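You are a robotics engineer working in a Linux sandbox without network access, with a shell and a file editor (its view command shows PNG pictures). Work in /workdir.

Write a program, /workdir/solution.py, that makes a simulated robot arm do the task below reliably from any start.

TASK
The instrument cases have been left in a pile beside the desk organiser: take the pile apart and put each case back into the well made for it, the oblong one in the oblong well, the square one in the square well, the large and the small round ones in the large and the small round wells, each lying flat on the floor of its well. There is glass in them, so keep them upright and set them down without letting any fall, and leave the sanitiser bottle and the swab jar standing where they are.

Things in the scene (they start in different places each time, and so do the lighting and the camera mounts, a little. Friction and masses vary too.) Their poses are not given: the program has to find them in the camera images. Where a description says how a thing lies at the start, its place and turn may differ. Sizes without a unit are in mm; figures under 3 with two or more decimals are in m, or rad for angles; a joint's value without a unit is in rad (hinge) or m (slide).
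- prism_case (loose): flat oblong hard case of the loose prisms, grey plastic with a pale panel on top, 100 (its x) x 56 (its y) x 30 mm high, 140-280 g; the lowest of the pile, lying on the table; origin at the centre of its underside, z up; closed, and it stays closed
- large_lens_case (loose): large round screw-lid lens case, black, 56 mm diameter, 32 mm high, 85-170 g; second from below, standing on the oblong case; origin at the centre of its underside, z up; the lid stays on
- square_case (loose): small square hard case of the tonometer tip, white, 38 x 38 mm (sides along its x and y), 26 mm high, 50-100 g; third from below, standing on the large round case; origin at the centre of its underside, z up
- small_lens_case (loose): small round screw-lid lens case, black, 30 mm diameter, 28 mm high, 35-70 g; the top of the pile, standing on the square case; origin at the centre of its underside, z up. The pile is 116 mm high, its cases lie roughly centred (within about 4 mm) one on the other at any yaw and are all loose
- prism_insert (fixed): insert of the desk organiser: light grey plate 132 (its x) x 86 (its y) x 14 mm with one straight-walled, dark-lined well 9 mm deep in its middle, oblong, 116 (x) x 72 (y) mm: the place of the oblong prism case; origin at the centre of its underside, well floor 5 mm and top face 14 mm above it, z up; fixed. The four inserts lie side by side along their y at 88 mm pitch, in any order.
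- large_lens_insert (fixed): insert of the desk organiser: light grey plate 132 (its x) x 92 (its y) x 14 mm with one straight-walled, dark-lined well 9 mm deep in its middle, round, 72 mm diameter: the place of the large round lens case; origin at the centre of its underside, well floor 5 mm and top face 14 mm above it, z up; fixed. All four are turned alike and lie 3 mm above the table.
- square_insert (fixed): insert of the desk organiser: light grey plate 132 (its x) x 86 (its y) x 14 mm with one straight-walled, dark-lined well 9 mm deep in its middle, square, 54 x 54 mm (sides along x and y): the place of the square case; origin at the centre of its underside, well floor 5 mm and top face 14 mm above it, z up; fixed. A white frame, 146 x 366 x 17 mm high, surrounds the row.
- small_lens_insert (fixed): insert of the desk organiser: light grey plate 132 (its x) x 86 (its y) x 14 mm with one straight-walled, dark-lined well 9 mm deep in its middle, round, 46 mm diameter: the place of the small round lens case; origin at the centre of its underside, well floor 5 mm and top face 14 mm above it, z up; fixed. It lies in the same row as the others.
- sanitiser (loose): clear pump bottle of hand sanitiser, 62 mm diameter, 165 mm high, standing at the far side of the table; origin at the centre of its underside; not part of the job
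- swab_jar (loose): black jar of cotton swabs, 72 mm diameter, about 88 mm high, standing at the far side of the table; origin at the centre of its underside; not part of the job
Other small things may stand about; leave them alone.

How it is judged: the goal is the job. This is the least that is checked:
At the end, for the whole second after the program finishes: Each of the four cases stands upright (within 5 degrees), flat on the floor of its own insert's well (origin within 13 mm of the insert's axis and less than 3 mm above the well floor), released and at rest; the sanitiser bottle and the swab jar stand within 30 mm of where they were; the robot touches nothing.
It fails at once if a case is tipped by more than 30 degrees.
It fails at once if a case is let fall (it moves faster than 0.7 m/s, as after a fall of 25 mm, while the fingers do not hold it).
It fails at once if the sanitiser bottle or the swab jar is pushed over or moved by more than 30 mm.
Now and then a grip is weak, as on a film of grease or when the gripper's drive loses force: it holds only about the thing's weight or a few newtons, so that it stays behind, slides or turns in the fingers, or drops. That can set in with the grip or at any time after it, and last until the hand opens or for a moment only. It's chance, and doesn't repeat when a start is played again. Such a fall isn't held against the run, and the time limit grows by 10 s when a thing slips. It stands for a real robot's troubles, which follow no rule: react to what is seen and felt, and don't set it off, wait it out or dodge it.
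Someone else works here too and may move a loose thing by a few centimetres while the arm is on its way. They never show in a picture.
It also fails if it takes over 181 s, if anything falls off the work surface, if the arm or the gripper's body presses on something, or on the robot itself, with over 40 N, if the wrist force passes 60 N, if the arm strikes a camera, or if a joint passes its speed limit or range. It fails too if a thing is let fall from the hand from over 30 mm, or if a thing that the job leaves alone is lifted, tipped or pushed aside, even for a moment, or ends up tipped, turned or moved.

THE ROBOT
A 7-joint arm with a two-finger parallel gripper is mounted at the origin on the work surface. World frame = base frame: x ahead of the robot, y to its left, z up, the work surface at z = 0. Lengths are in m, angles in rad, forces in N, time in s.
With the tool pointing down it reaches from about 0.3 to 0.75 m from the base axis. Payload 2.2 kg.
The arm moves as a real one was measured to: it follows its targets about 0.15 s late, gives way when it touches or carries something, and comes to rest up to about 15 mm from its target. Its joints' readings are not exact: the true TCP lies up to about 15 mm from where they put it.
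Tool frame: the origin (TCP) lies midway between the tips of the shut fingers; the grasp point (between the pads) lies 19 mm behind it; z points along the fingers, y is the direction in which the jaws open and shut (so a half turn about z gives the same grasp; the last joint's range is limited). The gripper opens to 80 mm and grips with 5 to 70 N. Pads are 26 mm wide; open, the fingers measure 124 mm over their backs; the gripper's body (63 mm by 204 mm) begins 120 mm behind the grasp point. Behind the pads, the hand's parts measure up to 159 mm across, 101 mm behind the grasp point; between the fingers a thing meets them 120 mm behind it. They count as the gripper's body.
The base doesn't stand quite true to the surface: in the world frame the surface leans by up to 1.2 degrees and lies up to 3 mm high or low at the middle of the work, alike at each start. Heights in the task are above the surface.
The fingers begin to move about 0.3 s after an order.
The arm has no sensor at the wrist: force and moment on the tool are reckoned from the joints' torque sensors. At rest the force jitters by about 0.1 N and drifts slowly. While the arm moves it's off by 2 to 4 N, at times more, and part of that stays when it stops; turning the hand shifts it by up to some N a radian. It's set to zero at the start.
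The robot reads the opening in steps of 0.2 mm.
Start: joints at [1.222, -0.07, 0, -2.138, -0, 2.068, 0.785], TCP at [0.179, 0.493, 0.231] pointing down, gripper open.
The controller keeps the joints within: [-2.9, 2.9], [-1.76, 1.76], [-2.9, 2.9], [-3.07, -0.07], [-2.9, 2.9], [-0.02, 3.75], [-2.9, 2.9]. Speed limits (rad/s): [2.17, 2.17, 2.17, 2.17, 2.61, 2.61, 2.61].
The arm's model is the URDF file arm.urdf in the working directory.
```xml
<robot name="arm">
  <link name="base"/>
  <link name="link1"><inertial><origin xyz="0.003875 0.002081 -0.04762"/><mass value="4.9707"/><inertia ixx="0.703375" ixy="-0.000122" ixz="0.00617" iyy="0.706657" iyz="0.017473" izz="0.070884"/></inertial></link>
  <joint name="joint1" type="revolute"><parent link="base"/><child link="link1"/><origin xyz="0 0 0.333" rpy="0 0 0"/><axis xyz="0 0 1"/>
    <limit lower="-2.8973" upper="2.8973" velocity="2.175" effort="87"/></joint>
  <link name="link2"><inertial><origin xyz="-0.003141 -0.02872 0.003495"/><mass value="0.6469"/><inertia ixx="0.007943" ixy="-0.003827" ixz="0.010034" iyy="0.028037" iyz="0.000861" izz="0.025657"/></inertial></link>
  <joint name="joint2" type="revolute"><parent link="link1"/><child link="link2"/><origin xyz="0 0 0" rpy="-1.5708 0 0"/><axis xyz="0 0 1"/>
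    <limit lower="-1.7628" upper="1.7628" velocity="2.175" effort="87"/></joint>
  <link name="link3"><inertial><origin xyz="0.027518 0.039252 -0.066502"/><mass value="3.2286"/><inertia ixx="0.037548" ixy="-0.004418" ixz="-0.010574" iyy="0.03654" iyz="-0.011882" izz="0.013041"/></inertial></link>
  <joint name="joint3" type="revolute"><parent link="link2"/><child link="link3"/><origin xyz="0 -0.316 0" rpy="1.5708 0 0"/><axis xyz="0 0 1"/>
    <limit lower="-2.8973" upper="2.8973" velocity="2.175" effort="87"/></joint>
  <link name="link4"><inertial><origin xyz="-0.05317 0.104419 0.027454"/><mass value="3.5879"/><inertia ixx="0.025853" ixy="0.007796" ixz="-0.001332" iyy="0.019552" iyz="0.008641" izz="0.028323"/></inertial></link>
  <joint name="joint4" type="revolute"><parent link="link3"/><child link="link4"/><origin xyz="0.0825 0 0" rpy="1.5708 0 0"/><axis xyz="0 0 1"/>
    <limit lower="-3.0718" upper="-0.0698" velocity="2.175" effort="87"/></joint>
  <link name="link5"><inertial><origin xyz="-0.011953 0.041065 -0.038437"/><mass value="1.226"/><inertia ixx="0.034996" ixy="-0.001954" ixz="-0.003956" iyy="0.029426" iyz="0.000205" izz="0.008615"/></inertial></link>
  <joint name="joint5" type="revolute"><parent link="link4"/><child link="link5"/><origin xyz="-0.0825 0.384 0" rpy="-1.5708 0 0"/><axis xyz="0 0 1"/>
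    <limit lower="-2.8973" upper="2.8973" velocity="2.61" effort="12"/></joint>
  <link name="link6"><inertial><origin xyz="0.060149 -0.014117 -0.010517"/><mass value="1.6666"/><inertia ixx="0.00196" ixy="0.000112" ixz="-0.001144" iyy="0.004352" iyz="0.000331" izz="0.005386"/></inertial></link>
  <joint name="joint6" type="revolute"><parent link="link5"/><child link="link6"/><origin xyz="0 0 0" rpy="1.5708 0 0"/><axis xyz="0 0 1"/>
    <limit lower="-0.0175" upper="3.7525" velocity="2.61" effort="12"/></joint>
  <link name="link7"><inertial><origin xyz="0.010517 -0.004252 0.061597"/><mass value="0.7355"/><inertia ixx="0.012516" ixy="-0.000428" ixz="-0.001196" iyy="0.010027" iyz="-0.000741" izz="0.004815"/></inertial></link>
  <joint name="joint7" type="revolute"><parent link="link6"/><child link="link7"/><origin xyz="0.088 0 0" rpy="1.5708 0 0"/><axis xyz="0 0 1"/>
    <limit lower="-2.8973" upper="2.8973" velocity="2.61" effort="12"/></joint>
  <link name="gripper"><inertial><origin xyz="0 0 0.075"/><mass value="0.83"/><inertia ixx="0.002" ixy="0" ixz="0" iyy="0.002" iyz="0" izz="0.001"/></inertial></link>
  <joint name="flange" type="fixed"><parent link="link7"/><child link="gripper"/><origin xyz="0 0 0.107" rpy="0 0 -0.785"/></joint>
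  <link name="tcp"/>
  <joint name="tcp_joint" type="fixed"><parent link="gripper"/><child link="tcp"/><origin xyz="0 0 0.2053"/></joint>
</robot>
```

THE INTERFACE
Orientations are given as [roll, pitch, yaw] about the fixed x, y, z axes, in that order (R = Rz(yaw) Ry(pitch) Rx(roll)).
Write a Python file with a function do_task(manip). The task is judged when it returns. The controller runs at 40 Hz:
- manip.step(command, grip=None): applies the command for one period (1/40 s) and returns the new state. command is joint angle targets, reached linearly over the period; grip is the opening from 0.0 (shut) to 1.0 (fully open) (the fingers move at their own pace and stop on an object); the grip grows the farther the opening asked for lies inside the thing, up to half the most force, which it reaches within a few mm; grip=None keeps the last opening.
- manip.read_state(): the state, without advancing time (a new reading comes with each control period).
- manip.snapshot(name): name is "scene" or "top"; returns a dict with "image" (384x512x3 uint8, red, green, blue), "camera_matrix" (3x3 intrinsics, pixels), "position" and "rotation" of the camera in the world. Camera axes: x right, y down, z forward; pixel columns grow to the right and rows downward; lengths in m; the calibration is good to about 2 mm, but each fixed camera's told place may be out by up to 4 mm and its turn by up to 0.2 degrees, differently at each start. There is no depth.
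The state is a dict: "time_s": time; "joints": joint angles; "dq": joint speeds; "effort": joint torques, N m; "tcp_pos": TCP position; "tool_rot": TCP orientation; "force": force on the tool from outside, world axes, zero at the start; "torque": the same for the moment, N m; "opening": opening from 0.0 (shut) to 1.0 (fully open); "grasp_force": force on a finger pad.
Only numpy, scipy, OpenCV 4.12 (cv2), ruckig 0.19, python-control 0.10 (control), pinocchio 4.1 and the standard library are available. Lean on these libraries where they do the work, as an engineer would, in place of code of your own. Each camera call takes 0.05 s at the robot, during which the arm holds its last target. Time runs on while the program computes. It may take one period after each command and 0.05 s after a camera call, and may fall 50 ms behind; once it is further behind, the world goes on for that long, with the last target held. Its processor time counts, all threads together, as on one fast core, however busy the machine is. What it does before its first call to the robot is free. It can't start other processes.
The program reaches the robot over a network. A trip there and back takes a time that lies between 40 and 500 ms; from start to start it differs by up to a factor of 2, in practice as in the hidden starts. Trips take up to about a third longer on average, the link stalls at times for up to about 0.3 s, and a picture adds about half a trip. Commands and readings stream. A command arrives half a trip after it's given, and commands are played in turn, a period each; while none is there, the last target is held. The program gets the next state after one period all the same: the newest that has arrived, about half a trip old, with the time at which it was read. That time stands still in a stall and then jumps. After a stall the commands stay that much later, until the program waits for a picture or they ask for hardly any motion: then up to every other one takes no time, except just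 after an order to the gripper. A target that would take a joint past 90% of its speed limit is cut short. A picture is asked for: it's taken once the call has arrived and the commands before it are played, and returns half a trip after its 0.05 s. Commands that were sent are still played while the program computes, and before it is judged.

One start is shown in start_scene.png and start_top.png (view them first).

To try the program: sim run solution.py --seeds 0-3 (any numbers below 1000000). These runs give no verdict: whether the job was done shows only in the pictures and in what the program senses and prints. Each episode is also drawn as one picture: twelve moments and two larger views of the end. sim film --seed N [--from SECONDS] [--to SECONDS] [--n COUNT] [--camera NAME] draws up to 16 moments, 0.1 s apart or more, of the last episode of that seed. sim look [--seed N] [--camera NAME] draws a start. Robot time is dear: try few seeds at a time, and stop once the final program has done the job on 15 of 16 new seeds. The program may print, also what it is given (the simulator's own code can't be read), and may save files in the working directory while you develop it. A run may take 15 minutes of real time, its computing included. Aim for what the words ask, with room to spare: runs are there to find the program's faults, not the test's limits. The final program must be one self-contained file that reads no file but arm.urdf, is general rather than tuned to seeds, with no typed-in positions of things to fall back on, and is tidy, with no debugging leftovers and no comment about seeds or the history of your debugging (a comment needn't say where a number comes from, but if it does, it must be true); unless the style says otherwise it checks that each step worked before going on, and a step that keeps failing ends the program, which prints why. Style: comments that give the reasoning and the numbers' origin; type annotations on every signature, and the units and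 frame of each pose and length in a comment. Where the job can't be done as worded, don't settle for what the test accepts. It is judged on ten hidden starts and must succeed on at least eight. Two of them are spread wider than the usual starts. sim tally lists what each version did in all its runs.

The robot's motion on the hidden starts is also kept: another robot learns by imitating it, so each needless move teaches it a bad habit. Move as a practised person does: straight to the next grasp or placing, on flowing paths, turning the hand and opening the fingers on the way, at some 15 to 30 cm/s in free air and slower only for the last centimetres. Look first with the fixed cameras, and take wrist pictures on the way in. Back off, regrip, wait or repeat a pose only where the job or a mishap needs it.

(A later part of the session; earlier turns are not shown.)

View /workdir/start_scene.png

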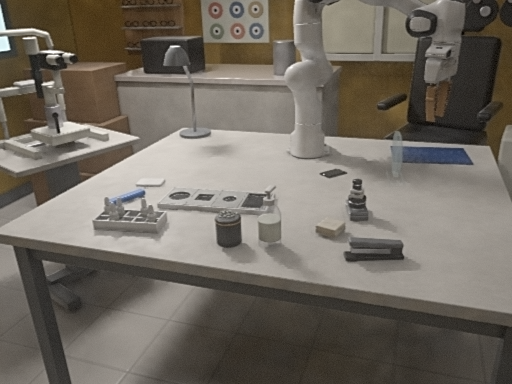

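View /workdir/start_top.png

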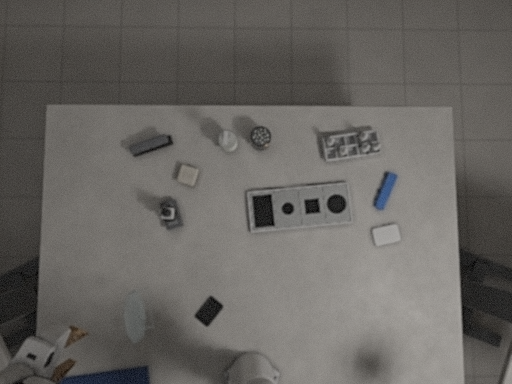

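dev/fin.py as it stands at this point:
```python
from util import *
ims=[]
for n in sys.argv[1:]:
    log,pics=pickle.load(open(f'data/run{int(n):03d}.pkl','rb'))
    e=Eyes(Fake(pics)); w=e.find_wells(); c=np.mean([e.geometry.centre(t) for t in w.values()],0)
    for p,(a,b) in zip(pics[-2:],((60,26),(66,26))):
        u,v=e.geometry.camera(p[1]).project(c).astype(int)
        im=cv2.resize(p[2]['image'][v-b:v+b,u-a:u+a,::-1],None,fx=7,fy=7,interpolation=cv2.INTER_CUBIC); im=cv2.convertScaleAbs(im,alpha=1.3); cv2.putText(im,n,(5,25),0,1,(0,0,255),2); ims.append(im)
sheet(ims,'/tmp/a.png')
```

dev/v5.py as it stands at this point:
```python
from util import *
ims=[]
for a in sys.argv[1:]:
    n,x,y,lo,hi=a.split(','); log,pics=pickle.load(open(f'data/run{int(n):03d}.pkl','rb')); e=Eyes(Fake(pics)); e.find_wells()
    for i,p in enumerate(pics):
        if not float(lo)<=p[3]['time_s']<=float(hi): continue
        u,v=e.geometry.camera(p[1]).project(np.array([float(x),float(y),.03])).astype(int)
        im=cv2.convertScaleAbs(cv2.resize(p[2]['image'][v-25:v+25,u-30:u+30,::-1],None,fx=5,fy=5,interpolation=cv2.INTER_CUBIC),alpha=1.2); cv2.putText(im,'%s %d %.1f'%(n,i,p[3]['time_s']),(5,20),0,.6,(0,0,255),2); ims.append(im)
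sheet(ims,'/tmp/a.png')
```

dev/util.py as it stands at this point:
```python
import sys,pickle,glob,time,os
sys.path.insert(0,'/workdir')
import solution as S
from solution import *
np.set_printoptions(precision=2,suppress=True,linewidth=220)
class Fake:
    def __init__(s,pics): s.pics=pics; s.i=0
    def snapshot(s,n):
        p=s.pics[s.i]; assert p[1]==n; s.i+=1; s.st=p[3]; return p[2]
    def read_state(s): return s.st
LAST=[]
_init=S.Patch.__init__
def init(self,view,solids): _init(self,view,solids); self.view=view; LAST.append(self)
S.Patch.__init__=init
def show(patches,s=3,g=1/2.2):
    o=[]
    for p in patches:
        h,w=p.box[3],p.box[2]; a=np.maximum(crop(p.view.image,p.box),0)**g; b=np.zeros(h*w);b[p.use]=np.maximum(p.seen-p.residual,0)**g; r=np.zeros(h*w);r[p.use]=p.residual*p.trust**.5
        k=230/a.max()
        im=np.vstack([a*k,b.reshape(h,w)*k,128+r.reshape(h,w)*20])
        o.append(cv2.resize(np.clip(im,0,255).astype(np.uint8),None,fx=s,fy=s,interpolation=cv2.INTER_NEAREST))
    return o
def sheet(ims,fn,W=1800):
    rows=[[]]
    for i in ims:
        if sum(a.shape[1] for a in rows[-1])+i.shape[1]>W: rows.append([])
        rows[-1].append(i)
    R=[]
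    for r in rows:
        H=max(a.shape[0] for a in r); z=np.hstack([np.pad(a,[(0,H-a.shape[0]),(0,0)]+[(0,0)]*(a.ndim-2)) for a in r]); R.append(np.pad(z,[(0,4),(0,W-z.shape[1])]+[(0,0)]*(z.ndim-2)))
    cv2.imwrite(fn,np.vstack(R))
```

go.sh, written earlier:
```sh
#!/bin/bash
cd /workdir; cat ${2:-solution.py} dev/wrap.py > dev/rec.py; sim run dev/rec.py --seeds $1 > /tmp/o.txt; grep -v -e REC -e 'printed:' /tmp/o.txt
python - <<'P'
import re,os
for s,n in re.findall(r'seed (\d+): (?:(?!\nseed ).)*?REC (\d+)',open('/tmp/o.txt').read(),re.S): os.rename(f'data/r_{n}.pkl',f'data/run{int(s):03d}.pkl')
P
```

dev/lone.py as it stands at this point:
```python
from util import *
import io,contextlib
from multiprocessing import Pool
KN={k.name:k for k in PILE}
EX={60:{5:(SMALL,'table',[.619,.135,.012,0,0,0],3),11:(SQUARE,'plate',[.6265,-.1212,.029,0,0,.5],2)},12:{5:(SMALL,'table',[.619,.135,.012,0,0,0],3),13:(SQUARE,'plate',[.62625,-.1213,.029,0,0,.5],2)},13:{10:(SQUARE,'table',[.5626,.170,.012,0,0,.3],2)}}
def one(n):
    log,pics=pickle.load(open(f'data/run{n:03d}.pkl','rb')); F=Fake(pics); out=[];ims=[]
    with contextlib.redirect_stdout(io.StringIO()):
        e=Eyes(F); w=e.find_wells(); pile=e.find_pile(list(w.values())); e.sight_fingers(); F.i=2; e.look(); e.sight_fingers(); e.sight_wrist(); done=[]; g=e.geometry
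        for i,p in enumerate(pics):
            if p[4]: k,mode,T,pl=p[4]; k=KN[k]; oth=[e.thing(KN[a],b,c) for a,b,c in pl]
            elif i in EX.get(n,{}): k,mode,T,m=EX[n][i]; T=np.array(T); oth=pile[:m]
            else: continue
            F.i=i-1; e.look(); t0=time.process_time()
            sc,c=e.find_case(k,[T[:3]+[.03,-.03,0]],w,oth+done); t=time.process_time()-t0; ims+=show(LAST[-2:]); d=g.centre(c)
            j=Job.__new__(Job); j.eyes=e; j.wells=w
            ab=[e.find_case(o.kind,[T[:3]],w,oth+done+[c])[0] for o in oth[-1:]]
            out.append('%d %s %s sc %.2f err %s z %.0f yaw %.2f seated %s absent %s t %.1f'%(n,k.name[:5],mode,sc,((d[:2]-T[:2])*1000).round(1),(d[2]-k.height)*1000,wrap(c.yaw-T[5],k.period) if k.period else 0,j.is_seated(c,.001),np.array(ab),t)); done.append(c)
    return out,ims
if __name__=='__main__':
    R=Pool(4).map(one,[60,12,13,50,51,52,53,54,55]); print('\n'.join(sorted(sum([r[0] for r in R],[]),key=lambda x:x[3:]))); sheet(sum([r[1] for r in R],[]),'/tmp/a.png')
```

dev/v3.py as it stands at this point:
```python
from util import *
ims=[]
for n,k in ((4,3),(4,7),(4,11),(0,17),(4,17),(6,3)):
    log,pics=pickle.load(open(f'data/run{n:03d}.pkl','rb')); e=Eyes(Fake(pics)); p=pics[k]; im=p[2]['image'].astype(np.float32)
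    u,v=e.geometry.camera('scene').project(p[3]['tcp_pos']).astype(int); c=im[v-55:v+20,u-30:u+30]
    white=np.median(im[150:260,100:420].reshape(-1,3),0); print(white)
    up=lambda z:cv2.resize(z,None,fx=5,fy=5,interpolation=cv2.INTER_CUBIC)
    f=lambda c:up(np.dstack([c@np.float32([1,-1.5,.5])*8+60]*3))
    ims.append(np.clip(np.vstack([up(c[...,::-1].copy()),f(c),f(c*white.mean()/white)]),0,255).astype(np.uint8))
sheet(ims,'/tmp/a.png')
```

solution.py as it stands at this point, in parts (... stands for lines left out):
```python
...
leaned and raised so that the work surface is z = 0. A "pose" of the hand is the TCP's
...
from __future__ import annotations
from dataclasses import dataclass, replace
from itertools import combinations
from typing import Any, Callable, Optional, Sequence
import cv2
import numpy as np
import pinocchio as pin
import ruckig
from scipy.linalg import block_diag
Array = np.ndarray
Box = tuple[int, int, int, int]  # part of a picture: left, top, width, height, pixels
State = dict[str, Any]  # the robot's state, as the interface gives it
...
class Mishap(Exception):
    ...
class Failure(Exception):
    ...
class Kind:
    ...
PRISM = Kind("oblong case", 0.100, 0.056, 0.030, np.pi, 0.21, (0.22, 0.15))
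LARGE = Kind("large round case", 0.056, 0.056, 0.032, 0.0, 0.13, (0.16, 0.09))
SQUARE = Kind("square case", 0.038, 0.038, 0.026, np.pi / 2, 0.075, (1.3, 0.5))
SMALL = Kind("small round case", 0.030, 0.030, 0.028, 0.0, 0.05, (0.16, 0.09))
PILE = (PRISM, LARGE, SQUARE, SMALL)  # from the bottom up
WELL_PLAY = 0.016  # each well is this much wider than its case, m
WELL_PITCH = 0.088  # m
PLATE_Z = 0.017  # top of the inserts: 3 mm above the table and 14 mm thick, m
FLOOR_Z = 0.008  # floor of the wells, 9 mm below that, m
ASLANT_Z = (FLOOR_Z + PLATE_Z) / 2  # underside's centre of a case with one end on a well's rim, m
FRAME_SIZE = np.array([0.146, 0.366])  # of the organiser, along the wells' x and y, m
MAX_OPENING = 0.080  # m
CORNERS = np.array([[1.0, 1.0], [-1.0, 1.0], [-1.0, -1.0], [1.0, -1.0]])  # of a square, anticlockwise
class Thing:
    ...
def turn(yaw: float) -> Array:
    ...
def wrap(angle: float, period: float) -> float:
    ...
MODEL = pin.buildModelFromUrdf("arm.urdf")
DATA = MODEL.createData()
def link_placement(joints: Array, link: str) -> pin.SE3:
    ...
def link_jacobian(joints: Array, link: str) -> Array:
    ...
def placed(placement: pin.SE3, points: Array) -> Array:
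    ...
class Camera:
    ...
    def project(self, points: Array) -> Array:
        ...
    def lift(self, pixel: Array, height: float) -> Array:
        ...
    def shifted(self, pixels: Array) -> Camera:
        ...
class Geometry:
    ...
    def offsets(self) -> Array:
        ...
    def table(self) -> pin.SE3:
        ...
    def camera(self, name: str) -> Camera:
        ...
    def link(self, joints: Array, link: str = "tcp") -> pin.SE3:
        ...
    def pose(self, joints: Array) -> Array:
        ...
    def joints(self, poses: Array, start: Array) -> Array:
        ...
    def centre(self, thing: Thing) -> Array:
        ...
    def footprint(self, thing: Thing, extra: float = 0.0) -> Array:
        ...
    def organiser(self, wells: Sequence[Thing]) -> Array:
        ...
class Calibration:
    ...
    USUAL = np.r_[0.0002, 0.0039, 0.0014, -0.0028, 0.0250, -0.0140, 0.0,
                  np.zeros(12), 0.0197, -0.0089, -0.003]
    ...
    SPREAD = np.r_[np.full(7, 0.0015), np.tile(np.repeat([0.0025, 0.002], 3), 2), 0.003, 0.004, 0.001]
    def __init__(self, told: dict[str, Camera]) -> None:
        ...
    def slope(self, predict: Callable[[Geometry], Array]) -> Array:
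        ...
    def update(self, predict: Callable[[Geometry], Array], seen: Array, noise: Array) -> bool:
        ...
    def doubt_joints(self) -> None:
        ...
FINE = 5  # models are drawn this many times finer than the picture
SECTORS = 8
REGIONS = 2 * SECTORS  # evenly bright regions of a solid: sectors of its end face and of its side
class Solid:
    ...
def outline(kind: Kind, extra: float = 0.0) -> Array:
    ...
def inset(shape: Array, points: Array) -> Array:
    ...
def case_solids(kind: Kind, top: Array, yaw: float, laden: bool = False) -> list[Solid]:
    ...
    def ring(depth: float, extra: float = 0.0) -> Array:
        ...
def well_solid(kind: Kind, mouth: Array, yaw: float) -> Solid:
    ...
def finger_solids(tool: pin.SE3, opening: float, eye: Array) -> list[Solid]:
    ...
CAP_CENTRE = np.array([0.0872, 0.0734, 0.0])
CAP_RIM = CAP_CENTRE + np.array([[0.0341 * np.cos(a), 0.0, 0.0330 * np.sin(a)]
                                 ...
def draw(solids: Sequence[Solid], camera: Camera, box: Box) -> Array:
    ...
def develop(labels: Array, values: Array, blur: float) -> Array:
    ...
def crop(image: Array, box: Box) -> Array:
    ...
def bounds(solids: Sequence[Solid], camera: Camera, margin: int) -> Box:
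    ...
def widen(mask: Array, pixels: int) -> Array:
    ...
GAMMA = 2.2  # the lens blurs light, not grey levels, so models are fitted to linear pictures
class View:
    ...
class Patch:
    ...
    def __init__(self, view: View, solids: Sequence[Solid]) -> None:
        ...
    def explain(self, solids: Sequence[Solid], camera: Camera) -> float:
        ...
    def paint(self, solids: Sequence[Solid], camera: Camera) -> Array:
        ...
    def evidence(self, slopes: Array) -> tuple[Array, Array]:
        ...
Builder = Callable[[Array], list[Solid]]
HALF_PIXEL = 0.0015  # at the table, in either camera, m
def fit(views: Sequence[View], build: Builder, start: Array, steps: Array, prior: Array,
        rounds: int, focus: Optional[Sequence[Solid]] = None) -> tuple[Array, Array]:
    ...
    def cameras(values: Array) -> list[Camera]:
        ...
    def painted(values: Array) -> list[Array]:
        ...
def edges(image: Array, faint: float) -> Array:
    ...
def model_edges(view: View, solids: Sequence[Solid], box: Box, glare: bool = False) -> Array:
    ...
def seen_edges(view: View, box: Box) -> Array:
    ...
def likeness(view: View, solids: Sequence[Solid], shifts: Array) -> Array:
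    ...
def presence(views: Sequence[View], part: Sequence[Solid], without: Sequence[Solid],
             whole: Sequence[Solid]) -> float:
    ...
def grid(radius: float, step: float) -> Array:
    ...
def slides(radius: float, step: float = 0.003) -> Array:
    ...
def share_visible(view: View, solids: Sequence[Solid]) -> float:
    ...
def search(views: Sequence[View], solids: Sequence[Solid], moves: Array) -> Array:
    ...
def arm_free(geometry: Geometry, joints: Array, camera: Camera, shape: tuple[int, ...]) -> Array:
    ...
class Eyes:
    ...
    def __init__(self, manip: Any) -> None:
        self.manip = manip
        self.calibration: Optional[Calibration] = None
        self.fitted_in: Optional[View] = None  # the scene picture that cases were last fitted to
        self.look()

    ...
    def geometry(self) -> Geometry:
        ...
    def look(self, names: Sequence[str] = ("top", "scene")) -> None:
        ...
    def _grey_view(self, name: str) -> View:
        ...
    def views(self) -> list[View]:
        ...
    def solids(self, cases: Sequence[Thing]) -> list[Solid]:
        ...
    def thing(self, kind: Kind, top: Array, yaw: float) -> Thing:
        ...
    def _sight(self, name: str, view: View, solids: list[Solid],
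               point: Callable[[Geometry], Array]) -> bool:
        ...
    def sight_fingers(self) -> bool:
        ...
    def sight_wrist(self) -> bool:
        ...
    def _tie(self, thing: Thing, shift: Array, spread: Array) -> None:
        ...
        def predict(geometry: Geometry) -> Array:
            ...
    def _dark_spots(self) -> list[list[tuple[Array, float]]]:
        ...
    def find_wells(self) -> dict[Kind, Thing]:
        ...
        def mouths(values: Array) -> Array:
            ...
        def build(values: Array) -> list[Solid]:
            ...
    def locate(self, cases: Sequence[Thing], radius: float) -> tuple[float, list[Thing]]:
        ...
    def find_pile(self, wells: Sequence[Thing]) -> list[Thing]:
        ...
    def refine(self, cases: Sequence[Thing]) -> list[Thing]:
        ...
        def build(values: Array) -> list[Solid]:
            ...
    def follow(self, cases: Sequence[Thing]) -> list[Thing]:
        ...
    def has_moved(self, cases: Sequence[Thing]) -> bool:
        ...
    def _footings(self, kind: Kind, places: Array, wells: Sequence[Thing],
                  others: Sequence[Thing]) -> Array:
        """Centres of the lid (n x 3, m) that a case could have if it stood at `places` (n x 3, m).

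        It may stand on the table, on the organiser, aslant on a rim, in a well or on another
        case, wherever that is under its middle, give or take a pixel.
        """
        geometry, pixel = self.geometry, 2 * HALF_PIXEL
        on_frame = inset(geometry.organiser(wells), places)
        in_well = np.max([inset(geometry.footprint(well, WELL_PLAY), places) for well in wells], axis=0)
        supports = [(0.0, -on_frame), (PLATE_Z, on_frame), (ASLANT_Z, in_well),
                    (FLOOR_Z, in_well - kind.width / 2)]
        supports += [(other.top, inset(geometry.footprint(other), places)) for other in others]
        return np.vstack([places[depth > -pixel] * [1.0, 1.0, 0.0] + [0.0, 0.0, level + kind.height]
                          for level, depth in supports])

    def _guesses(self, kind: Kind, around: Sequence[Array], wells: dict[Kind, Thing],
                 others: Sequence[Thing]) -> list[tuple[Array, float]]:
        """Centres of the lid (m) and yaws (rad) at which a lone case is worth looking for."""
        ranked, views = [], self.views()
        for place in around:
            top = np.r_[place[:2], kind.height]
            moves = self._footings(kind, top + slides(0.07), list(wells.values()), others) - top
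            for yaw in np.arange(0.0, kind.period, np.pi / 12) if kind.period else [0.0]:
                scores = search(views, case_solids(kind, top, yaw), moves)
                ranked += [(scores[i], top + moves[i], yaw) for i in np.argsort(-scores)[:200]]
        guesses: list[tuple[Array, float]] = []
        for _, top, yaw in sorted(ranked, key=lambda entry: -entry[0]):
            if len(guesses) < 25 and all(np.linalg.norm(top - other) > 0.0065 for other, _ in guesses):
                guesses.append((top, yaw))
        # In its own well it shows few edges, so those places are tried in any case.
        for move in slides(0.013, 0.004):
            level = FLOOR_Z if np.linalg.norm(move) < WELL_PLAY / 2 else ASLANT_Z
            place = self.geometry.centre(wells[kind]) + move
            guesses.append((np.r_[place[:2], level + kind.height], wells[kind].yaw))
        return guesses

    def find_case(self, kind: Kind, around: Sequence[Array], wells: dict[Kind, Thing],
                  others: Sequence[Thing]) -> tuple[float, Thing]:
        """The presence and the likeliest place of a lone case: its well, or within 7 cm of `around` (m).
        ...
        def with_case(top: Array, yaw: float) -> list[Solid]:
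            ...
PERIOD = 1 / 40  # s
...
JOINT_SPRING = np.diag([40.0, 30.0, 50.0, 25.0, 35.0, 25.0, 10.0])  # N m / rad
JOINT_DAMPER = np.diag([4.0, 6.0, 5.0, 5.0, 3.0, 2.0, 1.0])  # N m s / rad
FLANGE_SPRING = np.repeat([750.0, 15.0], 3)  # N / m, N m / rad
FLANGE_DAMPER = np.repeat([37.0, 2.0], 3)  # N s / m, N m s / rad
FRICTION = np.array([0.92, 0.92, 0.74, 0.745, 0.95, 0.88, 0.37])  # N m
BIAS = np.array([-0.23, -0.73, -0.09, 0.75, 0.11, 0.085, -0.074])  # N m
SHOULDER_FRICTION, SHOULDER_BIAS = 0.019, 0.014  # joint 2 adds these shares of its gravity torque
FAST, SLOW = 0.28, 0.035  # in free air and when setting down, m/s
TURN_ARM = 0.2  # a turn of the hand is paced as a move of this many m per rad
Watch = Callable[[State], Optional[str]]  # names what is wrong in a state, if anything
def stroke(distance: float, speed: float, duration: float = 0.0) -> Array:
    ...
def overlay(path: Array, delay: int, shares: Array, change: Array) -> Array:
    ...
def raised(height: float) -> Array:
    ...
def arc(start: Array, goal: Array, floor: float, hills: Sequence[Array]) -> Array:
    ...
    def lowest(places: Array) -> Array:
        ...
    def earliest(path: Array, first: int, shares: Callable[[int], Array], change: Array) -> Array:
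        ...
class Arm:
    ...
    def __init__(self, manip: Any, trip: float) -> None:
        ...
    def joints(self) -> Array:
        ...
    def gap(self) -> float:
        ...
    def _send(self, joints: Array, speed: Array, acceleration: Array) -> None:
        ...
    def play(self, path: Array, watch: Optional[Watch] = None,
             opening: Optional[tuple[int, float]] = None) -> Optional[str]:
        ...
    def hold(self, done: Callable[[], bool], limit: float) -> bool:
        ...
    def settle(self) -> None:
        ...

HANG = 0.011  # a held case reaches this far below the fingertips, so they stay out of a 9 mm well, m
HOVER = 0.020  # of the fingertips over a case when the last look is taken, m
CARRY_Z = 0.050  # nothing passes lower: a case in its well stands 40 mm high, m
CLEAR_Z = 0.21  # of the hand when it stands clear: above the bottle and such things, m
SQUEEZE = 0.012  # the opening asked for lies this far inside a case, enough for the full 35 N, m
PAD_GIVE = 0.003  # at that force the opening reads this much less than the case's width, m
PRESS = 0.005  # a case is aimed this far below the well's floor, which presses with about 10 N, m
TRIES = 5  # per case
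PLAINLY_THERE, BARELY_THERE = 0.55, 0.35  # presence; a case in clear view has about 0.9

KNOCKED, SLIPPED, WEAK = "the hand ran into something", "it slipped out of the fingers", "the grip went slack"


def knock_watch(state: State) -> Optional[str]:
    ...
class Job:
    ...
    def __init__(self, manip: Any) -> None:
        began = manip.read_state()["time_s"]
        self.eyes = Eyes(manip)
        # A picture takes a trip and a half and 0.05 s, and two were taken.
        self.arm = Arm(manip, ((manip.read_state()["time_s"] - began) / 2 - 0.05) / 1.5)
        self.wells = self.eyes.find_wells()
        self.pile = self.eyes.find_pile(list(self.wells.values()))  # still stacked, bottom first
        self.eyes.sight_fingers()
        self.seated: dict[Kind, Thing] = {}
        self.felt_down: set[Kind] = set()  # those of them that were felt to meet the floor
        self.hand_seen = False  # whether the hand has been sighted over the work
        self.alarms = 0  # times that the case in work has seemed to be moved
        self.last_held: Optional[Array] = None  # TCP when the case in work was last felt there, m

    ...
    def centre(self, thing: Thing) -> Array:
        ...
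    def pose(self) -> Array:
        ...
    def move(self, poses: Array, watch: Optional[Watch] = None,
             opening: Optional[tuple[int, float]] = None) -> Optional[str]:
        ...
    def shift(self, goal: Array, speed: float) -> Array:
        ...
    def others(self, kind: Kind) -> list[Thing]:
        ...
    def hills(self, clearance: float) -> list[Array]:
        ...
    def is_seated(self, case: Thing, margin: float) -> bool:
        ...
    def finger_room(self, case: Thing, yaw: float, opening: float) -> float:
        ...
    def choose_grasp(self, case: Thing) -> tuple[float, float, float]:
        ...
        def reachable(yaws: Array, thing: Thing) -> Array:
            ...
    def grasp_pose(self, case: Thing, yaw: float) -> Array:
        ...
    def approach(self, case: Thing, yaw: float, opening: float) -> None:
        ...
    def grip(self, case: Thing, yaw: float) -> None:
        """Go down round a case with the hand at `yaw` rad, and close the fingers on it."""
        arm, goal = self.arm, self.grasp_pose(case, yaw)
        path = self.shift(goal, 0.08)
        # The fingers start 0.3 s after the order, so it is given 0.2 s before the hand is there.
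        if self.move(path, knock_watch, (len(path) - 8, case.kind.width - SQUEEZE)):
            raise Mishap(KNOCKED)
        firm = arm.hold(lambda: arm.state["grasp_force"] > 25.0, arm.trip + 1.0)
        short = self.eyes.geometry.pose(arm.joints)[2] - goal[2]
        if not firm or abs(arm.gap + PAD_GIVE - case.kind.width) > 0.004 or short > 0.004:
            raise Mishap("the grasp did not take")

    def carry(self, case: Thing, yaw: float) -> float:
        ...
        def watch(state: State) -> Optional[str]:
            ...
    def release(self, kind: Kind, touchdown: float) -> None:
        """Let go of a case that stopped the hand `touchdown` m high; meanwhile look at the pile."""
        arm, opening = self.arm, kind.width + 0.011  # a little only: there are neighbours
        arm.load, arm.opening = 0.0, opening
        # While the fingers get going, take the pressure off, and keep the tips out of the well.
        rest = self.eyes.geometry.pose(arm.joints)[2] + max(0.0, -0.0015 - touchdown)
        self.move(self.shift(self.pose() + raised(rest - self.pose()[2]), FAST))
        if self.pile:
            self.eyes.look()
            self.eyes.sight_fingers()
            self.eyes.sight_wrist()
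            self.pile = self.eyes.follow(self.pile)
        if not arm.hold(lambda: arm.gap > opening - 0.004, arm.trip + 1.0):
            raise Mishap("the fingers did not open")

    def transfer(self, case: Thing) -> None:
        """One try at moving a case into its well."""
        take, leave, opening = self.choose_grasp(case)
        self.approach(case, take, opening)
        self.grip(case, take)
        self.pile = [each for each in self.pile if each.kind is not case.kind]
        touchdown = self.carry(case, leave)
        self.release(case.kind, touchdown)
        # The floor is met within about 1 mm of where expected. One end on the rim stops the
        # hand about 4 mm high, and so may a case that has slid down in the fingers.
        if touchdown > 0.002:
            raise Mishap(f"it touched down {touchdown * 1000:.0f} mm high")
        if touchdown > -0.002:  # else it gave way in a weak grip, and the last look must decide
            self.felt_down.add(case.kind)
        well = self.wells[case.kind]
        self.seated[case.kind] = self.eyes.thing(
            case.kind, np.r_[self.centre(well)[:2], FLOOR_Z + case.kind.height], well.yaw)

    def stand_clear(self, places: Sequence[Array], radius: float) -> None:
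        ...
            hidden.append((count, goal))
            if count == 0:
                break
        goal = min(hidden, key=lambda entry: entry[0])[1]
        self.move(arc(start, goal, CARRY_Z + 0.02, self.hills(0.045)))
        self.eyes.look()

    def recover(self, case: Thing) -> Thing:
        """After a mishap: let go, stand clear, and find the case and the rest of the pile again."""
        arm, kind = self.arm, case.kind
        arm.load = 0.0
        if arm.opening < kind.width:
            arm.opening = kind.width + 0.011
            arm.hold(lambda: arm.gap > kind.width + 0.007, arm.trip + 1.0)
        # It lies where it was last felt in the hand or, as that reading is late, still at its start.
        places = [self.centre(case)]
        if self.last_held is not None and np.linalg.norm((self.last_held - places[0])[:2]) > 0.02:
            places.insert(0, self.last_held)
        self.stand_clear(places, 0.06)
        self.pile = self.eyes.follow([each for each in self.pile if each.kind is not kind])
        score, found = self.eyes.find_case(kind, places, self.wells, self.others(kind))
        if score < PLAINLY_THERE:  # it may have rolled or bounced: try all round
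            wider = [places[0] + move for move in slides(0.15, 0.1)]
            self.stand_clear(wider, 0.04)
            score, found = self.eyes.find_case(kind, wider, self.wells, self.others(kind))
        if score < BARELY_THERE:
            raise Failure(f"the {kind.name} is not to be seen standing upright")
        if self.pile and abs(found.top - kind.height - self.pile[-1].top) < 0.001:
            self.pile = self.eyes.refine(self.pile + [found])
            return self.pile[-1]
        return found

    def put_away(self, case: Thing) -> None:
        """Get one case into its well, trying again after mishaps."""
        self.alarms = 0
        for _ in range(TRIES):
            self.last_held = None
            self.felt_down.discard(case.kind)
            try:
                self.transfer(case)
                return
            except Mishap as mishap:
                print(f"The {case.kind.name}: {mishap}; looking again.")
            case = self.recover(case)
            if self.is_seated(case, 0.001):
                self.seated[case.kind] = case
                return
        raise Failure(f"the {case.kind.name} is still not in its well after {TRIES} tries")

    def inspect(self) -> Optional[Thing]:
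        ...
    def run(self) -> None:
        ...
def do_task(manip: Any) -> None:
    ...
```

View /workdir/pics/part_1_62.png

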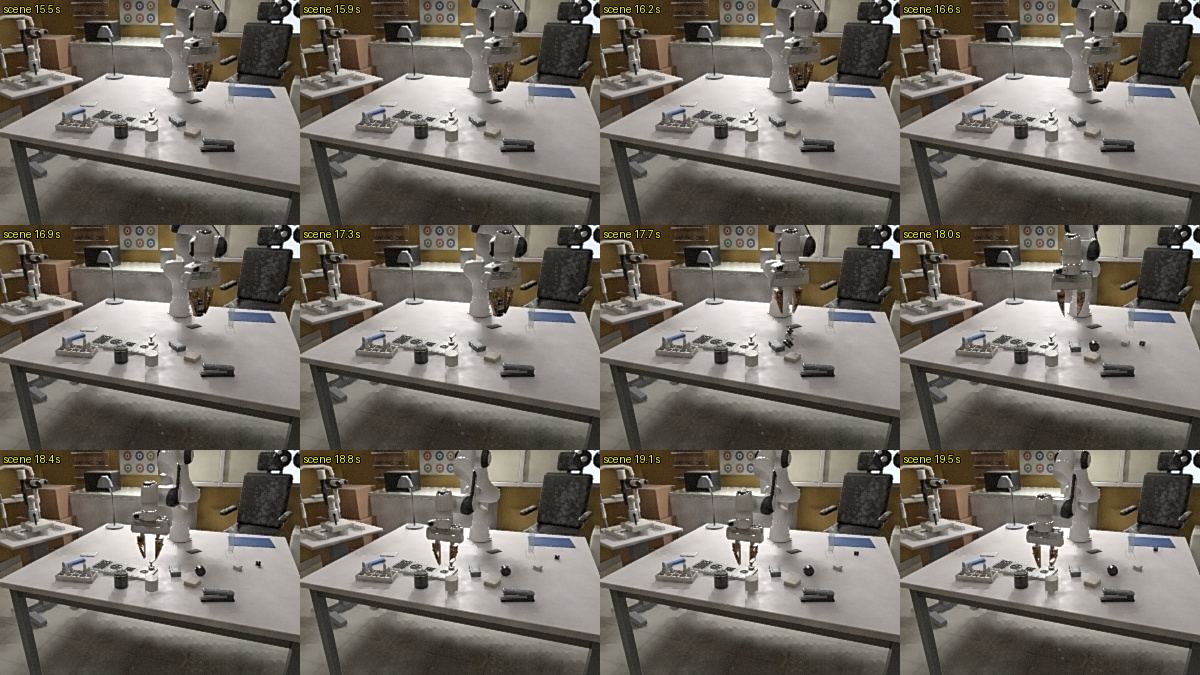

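```bash
cd /workdir && python - <<'P'
s=open('solution.py').read()
def rep(a,b):
    global s
    assert s.count(a)==1,(a,s.count(a))
    s=s.replace(a,b)
rep('''        case, wherever that is under its middle, give or take a pixel.
''','''        case, wherever that is under its middle and no case is in its way, give or take a pixel.
''')
rep('''        return np.vstack([places[depth > -pixel] * [1.0, 1.0, 0.0] + [0.0, 0.0, level + kind.height]
                          for level, depth in supports])
''','''        tops = []
        for level, depth in supports:
            free = depth > -pixel
            for other, overlap in zip(others, on_others):
                if level + 0.001 < other.top < level + kind.height + other.kind.height - 0.001:
                    free &= overlap + kind.width / 2 < 2 * pixel
            tops.append(places[free] * [1.0, 1.0, 0.0] + [0.0, 0.0, level + kind.height])
        return np.vstack(tops)
''')
rep('''        supports += [(other.top, inset(geometry.footprint(other), places)) for other in others]
''','''        on_others = [inset(geometry.footprint(other), places) for other in others]
        supports += [(other.top, depth) for other, depth in zip(others, on_others)]
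''')
rep('''            guesses.append((np.r_[place[:2], level + kind.height], wells[kind].yaw))
        return guesses
''','''            guesses.append((np.r_[place[:2], level + kind.height], wells[kind].yaw))
        # What closing fingers did not meet was a trick of the light.
        return [(top, yaw) for top, yaw in guesses
                if all(np.linalg.norm(top - self.geometry.centre(ghost)) > 0.012
                       for ghost in self.ghosts if ghost.kind is kind)]
''')
rep('''        self.fitted_in: Optional[View] = None  # the scene picture that cases were last fitted to
''','''        self.fitted_in: Optional[View] = None  # the scene picture that cases were last fitted to
        self.ghosts: list[Thing] = []  # cases that were seen, but not there when grasped at
''')
rep('''        if not firm or abs(arm.gap''','''        if arm.gap < case.kind.width - SQUEEZE + 0.003:
            self.eyes.ghosts.append(case)
            raise Mishap("the fingers closed on nothing")
        if not firm or abs(arm.gap''')
rep('''        self.grip(case, take)
''','''        self.grip(case, take)
        self.eyes.ghosts.clear()
''')
rep('''        if arm.opening < kind.width:
            arm.opening = kind.width + 0.011
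            arm.hold(lambda: arm.gap > kind.width + 0.007, arm.trip + 1.0)
''','''        if arm.opening < kind.width or arm.state["grasp_force"] > 1.0:
            # What the fingers have closed on may be wider than the case.
            arm.opening = min(max(kind.width, arm.gap + PAD_GIVE) + LET_GO, MAX_OPENING)
            arm.hold(lambda: arm.gap > arm.opening - 0.004, arm.trip + 1.0)
            if arm.state["grasp_force"] > 1.0:
                raise Failure("the fingers do not let go")
''')
rep('''        arm, opening = self.arm, kind.width + 0.011  # a little only: there are neighbours
''','''        arm, opening = self.arm, kind.width + LET_GO
''')
rep('''PRESS = 0.005''','''LET_GO = 0.011  # the fingers open this much wider than a case, and no more for its neighbours' sake, m
PRESS = 0.005''')
open('solution.py','w').write(s)
P
python - <<'P'
import pickle,numpy as np,glob
# grasp_force while the fingers open freely / after release
mx=[]
for f in sorted(glob.glob('/workdir/data/run0[016]?.pkl')):
    l,p=pickle.load(open(f,'rb')); v=[s['grasp_force'] for c,pl,g,s in l if abs(s['opening']-g)<.05]
    mx.append(round(max(v),1))
print(mx)
P
sed -i "s/EX={60:/EX={62:{5:(SMALL,'pile',[.579,.1297,.1,0,0,0],3)},60:/; s/\[60,12,13,50/[62,60,12,13,50/" dev/lone.py; OMP_NUM_THREADS=1 python dev/lone.py
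```

```text
[0.1, 0.0, 0.3, 0.1, 0.3, 1.4, 0.0, 0.0, 0.1, 0.0, 0.0, 0.0, 0.7, 12.2, 0.7, 0.0, 0.0]
51 large rim sc 0.26 err [  8.2 -10.4] z 8 yaw 0.00 seated True absent [0.28] t 0.3
52 large rim sc 0.64 err [-0.5  2.8] z 12 yaw 0.00 seated False absent [0.34] t 0.5
50 large rim sc 0.92 err [-2.5  2.8] z 12 yaw 0.00 seated False absent [0.33] t 0.5
55 large rim sc 0.97 err [-0.3 -2.5] z 12 yaw 0.00 seated False absent [0.34] t 0.5
54 large table sc 0.98 err [ 0.2 -2.5] z 0 yaw 0.00 seated False absent [0.34] t 0.3
53 large table sc 1.03 err [2.2 0.3] z 0 yaw 0.00 seated False absent [0.27] t 0.6
51 oblon rim sc 0.91 err [-19.4   1.6] z 8 yaw -0.04 seated False absent [] t 0.4
52 oblon rim sc 1.11 err [ 0.9 -0.4] z 12 yaw 0.02 seated False absent [] t 0.7
55 oblon rim sc 1.13 err [-4.5  3. ] z 12 yaw -0.02 seated False absent [] t 0.6
54 oblon table sc 0.57 err [ 1.8 -1.9] z 0 yaw -0.01 seated False absent [] t 0.4
50 oblon table sc 0.65 err [-1.8 -1.1] z 0 yaw -0.01 seated False absent [] t 0.6
53 oblon table sc 0.65 err [2.2 0.4] z 0 yaw 0.01 seated False absent [] t 0.7
62 small pile sc 0.88 err [-0.9  0.9] z 88 yaw 0.00 seated False absent [0.21] t 0.4
51 small plate sc 0.88 err [-1.3  0.8] z 17 yaw 0.00 seated False absent [0.58] t 0.3
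52 small rim sc 0.95 err [-0.5 -9.2] z 8 yaw 0.00 seated True absent [0.18] t 0.3
50 small rim sc 0.97 err [-3.8 -7.2] z 8 yaw 0.00 seated True absent [0.44] t 0.3
54 small rim sc 1.01 err [4.  1.9] z 8 yaw 0.00 seated False absent [0.24] t 0.3
53 small table sc 0.55 err [-0.1 -1.6] z 0 yaw 0.00 seated False absent [0.61] t 0.4
12 small table sc 0.95 err [ 0.1 -3.2] z 0 yaw 0.00 seated False absent [0.54] t 0.3
60 small table sc 0.95 err [ 0.4 -1.4] z 0 yaw 0.00 seated False absent [0.47] t 0.5
55 small table sc 0.97 err [ 0.6 -0.5] z 0 yaw 0.00 seated False absent [0.28] t 0.4
60 squar plate sc 0.96 err [0.  0.9] z 17 yaw -0.05 seated False absent [0.24] t 0.5
12 squar plate sc 0.98 err [-0.6  1. ] z 17 yaw 0.00 seated False absent [0.26] t 0.3
52 squar plate sc 1.13 err [-0.8 -1.3] z 17 yaw 0.01 seated False absent [0.42] t 0.3
50 squar table sc 0.83 err [-0.2 -1.4] z 0 yaw 0.02 seated False absent [0.35] t 0.3
55 squar table sc 0.85 err [-0.3  3.3] z 0 yaw -0.10 seated False absent [0.26] t 0.5
54 squar table sc 0.91 err [ 0.3 -1.3] z 0 yaw -0.05 seated False absent [0.48] t 0.3
51 squar table sc 1.00 err [ 0.2 -0.8] z 0 yaw 0.03 seated False absent [0.31] t 0.3
13 squar table sc 1.01 err [-0.9 -1.1] z 0 yaw -0.02 seated False absent [0.43] t 0.3
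53 squar table sc 1.07 err [1.6 0.5] z 0 yaw -0.06 seated False absent [0.51] t 0.4
```

```bash
cd /workdir && python - <<'P'
s=open('solution.py').read()
def rep(a,b):
    global s
    assert s.count(a)==1,(a,s.count(a))
    s=s.replace(a,b)
rep('''            arm.hold(lambda: arm.gap > arm.opening - 0.004, arm.trip + 1.0)
            if arm.state["grasp_force"] > 1.0:
''','''            opened = arm.hold(lambda: arm.gap > arm.opening - 0.004, arm.trip + 1.0)
            if not opened and arm.state["grasp_force"] > 1.0:
''')
rep('''    def recover(self, case: Thing) -> Thing:
        """After a mishap: let go, stand clear, and find the case and the rest of the pile again."""
        arm, kind = self.arm, case.kind
''','''    def recover(self, kind: Kind, places: Sequence[Array]) -> Thing:
        """After a mishap: let go, stand clear, and find the pile and, near `places` (m), the case."""
        arm = self.arm
''')
a=s.index("        # It lies where it was last felt"); b=s.index("        self.stand_clear(places, 0.06)")
s=s[:a]+s[b:]
rep("wider = [places[0] + move for move in slides(0.15, 0.1)]","wider = [*places[:-1], *(places[-1] + slides(0.15, 0.1))]")
rep('''        self.alarms = 0
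        for _ in range(TRIES):''','''        self.alarms, places = 0, []
        for _ in range(TRIES):''')
rep('''            case = self.recover(case)
''','''            # It may be where it was last felt in the hand, or anywhere that it stood before.
            for place in (self.centre(case), self.last_held):
                if place is not None:
                    places = [old for old in places if np.linalg.norm((old - place)[:2]) > 0.02] + [place]
            case = self.recover(case.kind, places)
''')
open('solution.py','w').write(s)
P
cp data/run062.pkl data/old062.pkl
(cat solution.py dev/verbose.py; echo "PLAN={'small round case':('pile',[.006,.004],0),'large round case':('pile',[.012,.008],0),'square case':('table',.085,.3),'oblong case':('table',.06,.5)}"; cat dev/inject.py) > dev/inj.py; dev/go.sh 62 dev/inj.py;  mv data/run062.pkl data/run063.pkl; mv data/old062.pkl data/run062.pkl; python dev/fin.py 61 63
```

```text
seed 62: ran (78.68 s, 6.51 s of it while the program computed)
  peaks (forces smoothed over 0.04 s; joint_speed as a share of its limit): {'wrist_N': 7.95, 'joint_speed': 0.67}
    INJECTED small round case [578.89 129.69 100.     0.     0.   -86.43]
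    The small round case: it slipped out of the fingers; looking again.
       found small round case 0.88 [578.88 131.51 116.  ]
      down small round case 0.1 26.5 35 16.1
    INJECTED square case [593.5   42.36  12.     0.     0.   300.  ]
    The square case: it slipped out of the fingers; looking again.
       found square case 1.17 [592.55  41.93  26.  ]
      down square case 0.2 35.5 35 33.1
    INJECTED large round case [588.62 130.94  42.     0.     0.   -86.43]
    The large round case: it slipped out of the fingers; looking again.
       found large round case 0.95 [586.98 132.61  62.  ]
    The large round case: it seems to have been moved; looking again.
       found large round case 0.96 [587.76 132.77  62.  ]
    The large round case: it seems to have been moved; looking again.
       found large round case 0.96 [588.05 132.97  62.  ]
      down large round case 1.1 52.9 35 56.1
    INJECTED oblong case [583.54  62.78  12.     0.     0.   500.  ]
    The oblong case: it slipped out of the fingers; looking again.
       found oblong case 0.84 [583.92  63.02  30.  ]
      down oblong case 1.4 53.9 35 73.0
       found oblong case 1.18 [ 620.31 -303.02   38.  ]
       found large round case 0.9 [ 627.48 -216.45   40.  ]
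       found square case 0.94 [ 637.47 -127.22   34.  ]
       found small round case 1.1 [642.08 -40.    36.  ]
    All four cases are in their wells.
seed 62 drawn, picture: /workdir/pics/film_49_62.png
1 run
```

```bash
cd /workdir && python - <<'P'
import pickle
l,p=pickle.load(open('data/run063.pkl','rb')); print([(i,x[1][0],round(x[3]['time_s'],1)) for i,x in enumerate(p)])
P
python dev/v5.py 63,.585,.13,33,54
```

View /tmp/a.png

```text
[(0, 't', 0.3), (1, 's', 0.6), (2, 't', 4.3), (3, 's', 4.5), (4, 't', 10.0), (5, 's', 10.3), (6, 's', 12.5), (7, 't', 16.8), (8, 's', 17.0), (9, 's', 19.0), (10, 't', 25.7), (11, 's', 25.9), (12, 's', 28.5), (13, 't', 33.7), (14, 's', 34.0), (15, 's', 36.1), (16, 't', 41.6), (17, 's', 41.9), (18, 's', 43.9), (19, 't', 45.4), (20, 's', 45.6), (21, 's', 47.9), (22, 't', 49.3), (23, 's', 49.5), (24, 's', 51.7), (25, 't', 56.7), (26, 's', 57.1), (27, 's', 59.5), (28, 't', 65.9), (29, 's', 66.2), (30, 's', 68.6), (31, 't', 75.1), (32, 's', 75.3), (33, 't', 77.0), (34, 's', 77.2)]
```

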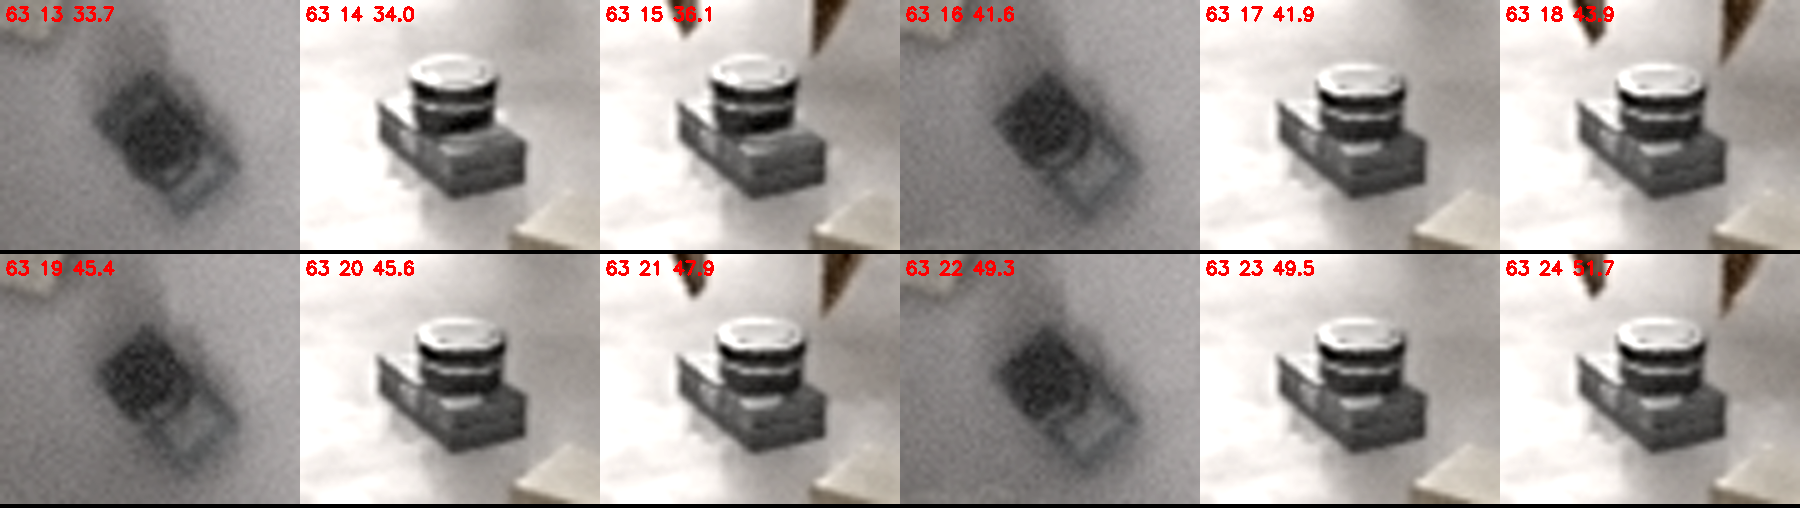

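```bash
cd /workdir && cat > dev/mv.py <<'P'
from util import *
from multiprocessing import Pool
def same(e,cases,then,now):
    out=[]
    for part in (cases,cases[-1:]):
        sol=e.solids(part); cam=e.geometry.camera('scene'); box=bounds(sol,cam,3)
        m=widen(develop(draw(sol,cam,box),np.arange(256)>0,.5)>.3,1)
        a,b=seen_edges(then,box)[m],seen_edges(now,box)[m]
        out.append((a*b).sum()/np.sqrt((a*a).sum()*(b*b).sum()))
    return np.array(out)
def one(n):
    log,pics=pickle.load(open(f'data/run{n:03d}.pkl','rb')); F=Fake(pics); R=[]
    e=Eyes(F); w=e.find_wells(); pile=e.find_pile(list(w.values())); e.sight_fingers()
    while F.i<len(pics)-2 and pile:
        two=pics[F.i][1]=='top'; e.look(['top','scene'] if two else ['scene']); e.sight_fingers()
        if two: e.sight_wrist()
        p=e.geometry.pose(e.joints); z=p[2]; c=e.geometry.centre(pile[-1])
        if .04<z<.15 and np.linalg.norm(p[:2]-c[:2])<.02 and abs(z-c[2]-.02)<.008:
            now=e.views()[-1]; r=[same(e,pile,e.fitted_in,now)]
            for d in ([.008,.002,0],[-.015,-.004,0],[0,.005,0],[.03,.01,0]):
                cam=now.camera; sh=cam.project(c+d)-cam.project(c)
                r.append(same(e,pile,e.fitted_in,replace(now,edges=cv2.warpAffine(now.edges,np.c_[np.eye(2),sh],(512,384)))))
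            R.append((n,len(pile),np.array(r).ravel()))
        if z<.032 and two: pile=e.follow(pile[:-1])
    return R
if __name__=='__main__':
    for R in Pool(4).map(one,[0,1,2,3,4,5,6,7,8,9,10,11]):
        for r in R: print(*r)
    for n,prs,k in ((61,None,0),):
        log,pics=pickle.load(open('data/run061.pkl','rb')); print([(i,x[1][0],round(x[3]['time_s'],1)) for i,x in enumerate(pics)])
P
OMP_NUM_THREADS=1 python dev/mv.py
```

```text
0 4 [1.   1.   0.89 0.89 0.73 0.68 0.83 0.81 0.3  0.32]
0 3 [0.99 0.97 0.87 0.82 0.71 0.65 0.85 0.85 0.28 0.26]
0 2 [0.99 0.98 0.87 0.82 0.73 0.63 0.86 0.86 0.32 0.24]
0 1 [0.93 0.93 0.84 0.84 0.78 0.78 0.83 0.83 0.35 0.35]
1 4 [0.99 0.97 0.79 0.84 0.54 0.5  0.8  0.8  0.09 0.2 ]
1 3 [0.95 0.86 0.75 0.75 0.51 0.46 0.77 0.63 0.12 0.37]
1 2 [0.95 0.93 0.76 0.75 0.53 0.42 0.8  0.78 0.19 0.24]
1 1 [0.94 0.94 0.79 0.79 0.68 0.68 0.75 0.75 0.33 0.33]
2 4 [0.98 0.99 0.83 0.84 0.6  0.7  0.7  0.79 0.22 0.25]
2 3 [0.95 0.9  0.8  0.75 0.59 0.61 0.71 0.7  0.23 0.28]
2 2 [0.95 0.89 0.76 0.63 0.56 0.42 0.7  0.57 0.16 0.02]
3 4 [1.   1.   0.84 0.84 0.63 0.6  0.74 0.71 0.03 0.13]
3 3 [ 1.    0.99  0.82  0.79  0.6   0.49  0.79  0.78 -0.04 -0.17]
3 2 [1.   1.   0.84 0.79 0.63 0.54 0.81 0.81 0.1  0.15]
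3 1 [0.81 0.81 0.65 0.65 0.64 0.64 0.74 0.74 0.07 0.07]
4 4 [0.99 0.99 0.88 0.88 0.71 0.66 0.87 0.87 0.32 0.35]
4 3 [0.99 0.99 0.86 0.89 0.7  0.69 0.88 0.9  0.27 0.46]
4 2 [0.99 0.99 0.86 0.85 0.68 0.59 0.89 0.9  0.27 0.33]
4 1 [0.86 0.86 0.72 0.72 0.69 0.69 0.77 0.77 0.23 0.23]
5 4 [0.95 0.99 0.74 0.74 0.52 0.39 0.76 0.79 0.06 0.15]
5 3 [0.98 0.93 0.77 0.71 0.54 0.51 0.78 0.72 0.08 0.23]
5 2 [1.   1.   0.79 0.76 0.5  0.34 0.81 0.81 0.12 0.2 ]
5 1 [0.89 0.89 0.67 0.67 0.53 0.53 0.76 0.76 0.15 0.15]
6 4 [1.   1.   0.79 0.72 0.55 0.44 0.83 0.78 0.15 0.11]
6 3 [1.   1.   0.81 0.8  0.56 0.56 0.85 0.86 0.11 0.06]
6 2 [0.99 0.98 0.78 0.71 0.55 0.44 0.84 0.84 0.14 0.13]
6 1 [0.85 0.85 0.67 0.67 0.59 0.59 0.79 0.79 0.03 0.03]
7 4 [0.98 0.98 0.82 0.77 0.59 0.37 0.79 0.81 0.07 0.17]
7 3 [0.97 0.91 0.79 0.72 0.62 0.56 0.79 0.69 0.03 0.01]
7 2 [ 0.98  0.98  0.8   0.74  0.61  0.44  0.82  0.81  0.02 -0.04]
7 1 [0.9  0.9  0.76 0.76 0.72 0.72 0.77 0.77 0.11 0.11]
8 4 [1.   1.   0.9  0.85 0.75 0.63 0.88 0.84 0.43 0.25]
8 3 [1.   1.   0.9  0.91 0.77 0.76 0.9  0.91 0.44 0.44]
8 2 [1.   1.   0.9  0.88 0.76 0.75 0.91 0.91 0.48 0.37]
8 1 [1.   1.   0.92 0.92 0.79 0.79 0.88 0.88 0.52 0.52]
9 4 [0.94 0.97 0.72 0.83 0.45 0.55 0.7  0.81 0.19 0.3 ]
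9 3 [0.91 0.9  0.68 0.78 0.38 0.37 0.65 0.73 0.19 0.29]
9 2 [0.91 0.92 0.68 0.72 0.42 0.45 0.66 0.7  0.24 0.29]
9 1 [0.83 0.83 0.51 0.51 0.32 0.32 0.64 0.64 0.22 0.22]
10 4 [0.97 0.99 0.8  0.79 0.59 0.59 0.82 0.85 0.23 0.3 ]
10 3 [0.96 0.92 0.79 0.75 0.58 0.51 0.82 0.8  0.16 0.23]
10 2 [0.96 0.95 0.8  0.76 0.61 0.56 0.82 0.82 0.23 0.23]
11 4 [0.99 0.99 0.87 0.87 0.69 0.75 0.86 0.89 0.23 0.29]
11 3 [0.94 0.96 0.82 0.85 0.7  0.68 0.84 0.9  0.23 0.47]
11 2 [0.92 0.87 0.79 0.74 0.72 0.55 0.81 0.77 0.23 0.23]
11 1 [0.89 0.89 0.81 0.81 0.79 0.79 0.79 0.79 0.36 0.36]
[(0, 't', 0.2), (1, 's', 0.5), (2, 't', 3.9), (3, 's', 4.2), (4, 't', 15.7), (5, 's', 16.0), (6, 't', 17.5), (7, 's', 17.8), (8, 's', 20.0), (9, 't', 24.9), (10, 's', 25.2), (11, 's', 27.7), (12, 't', 33.2), (13, 's', 33.5), (14, 's', 35.6), (15, 't', 40.1), (16, 's', 40.4), (17, 's', 51.8), (18, 't', 53.2), (19, 's', 53.5), (20, 's', 55.6), (21, 't', 61.3), (22, 's', 61.6), (23, 's', 75.4), (24, 't', 76.9), (25, 's', 77.2), (26, 's', 79.4), (27, 't', 86.2), (28, 's', 86.5), (29, 't', 87.8), (30, 's', 88.1)]
```

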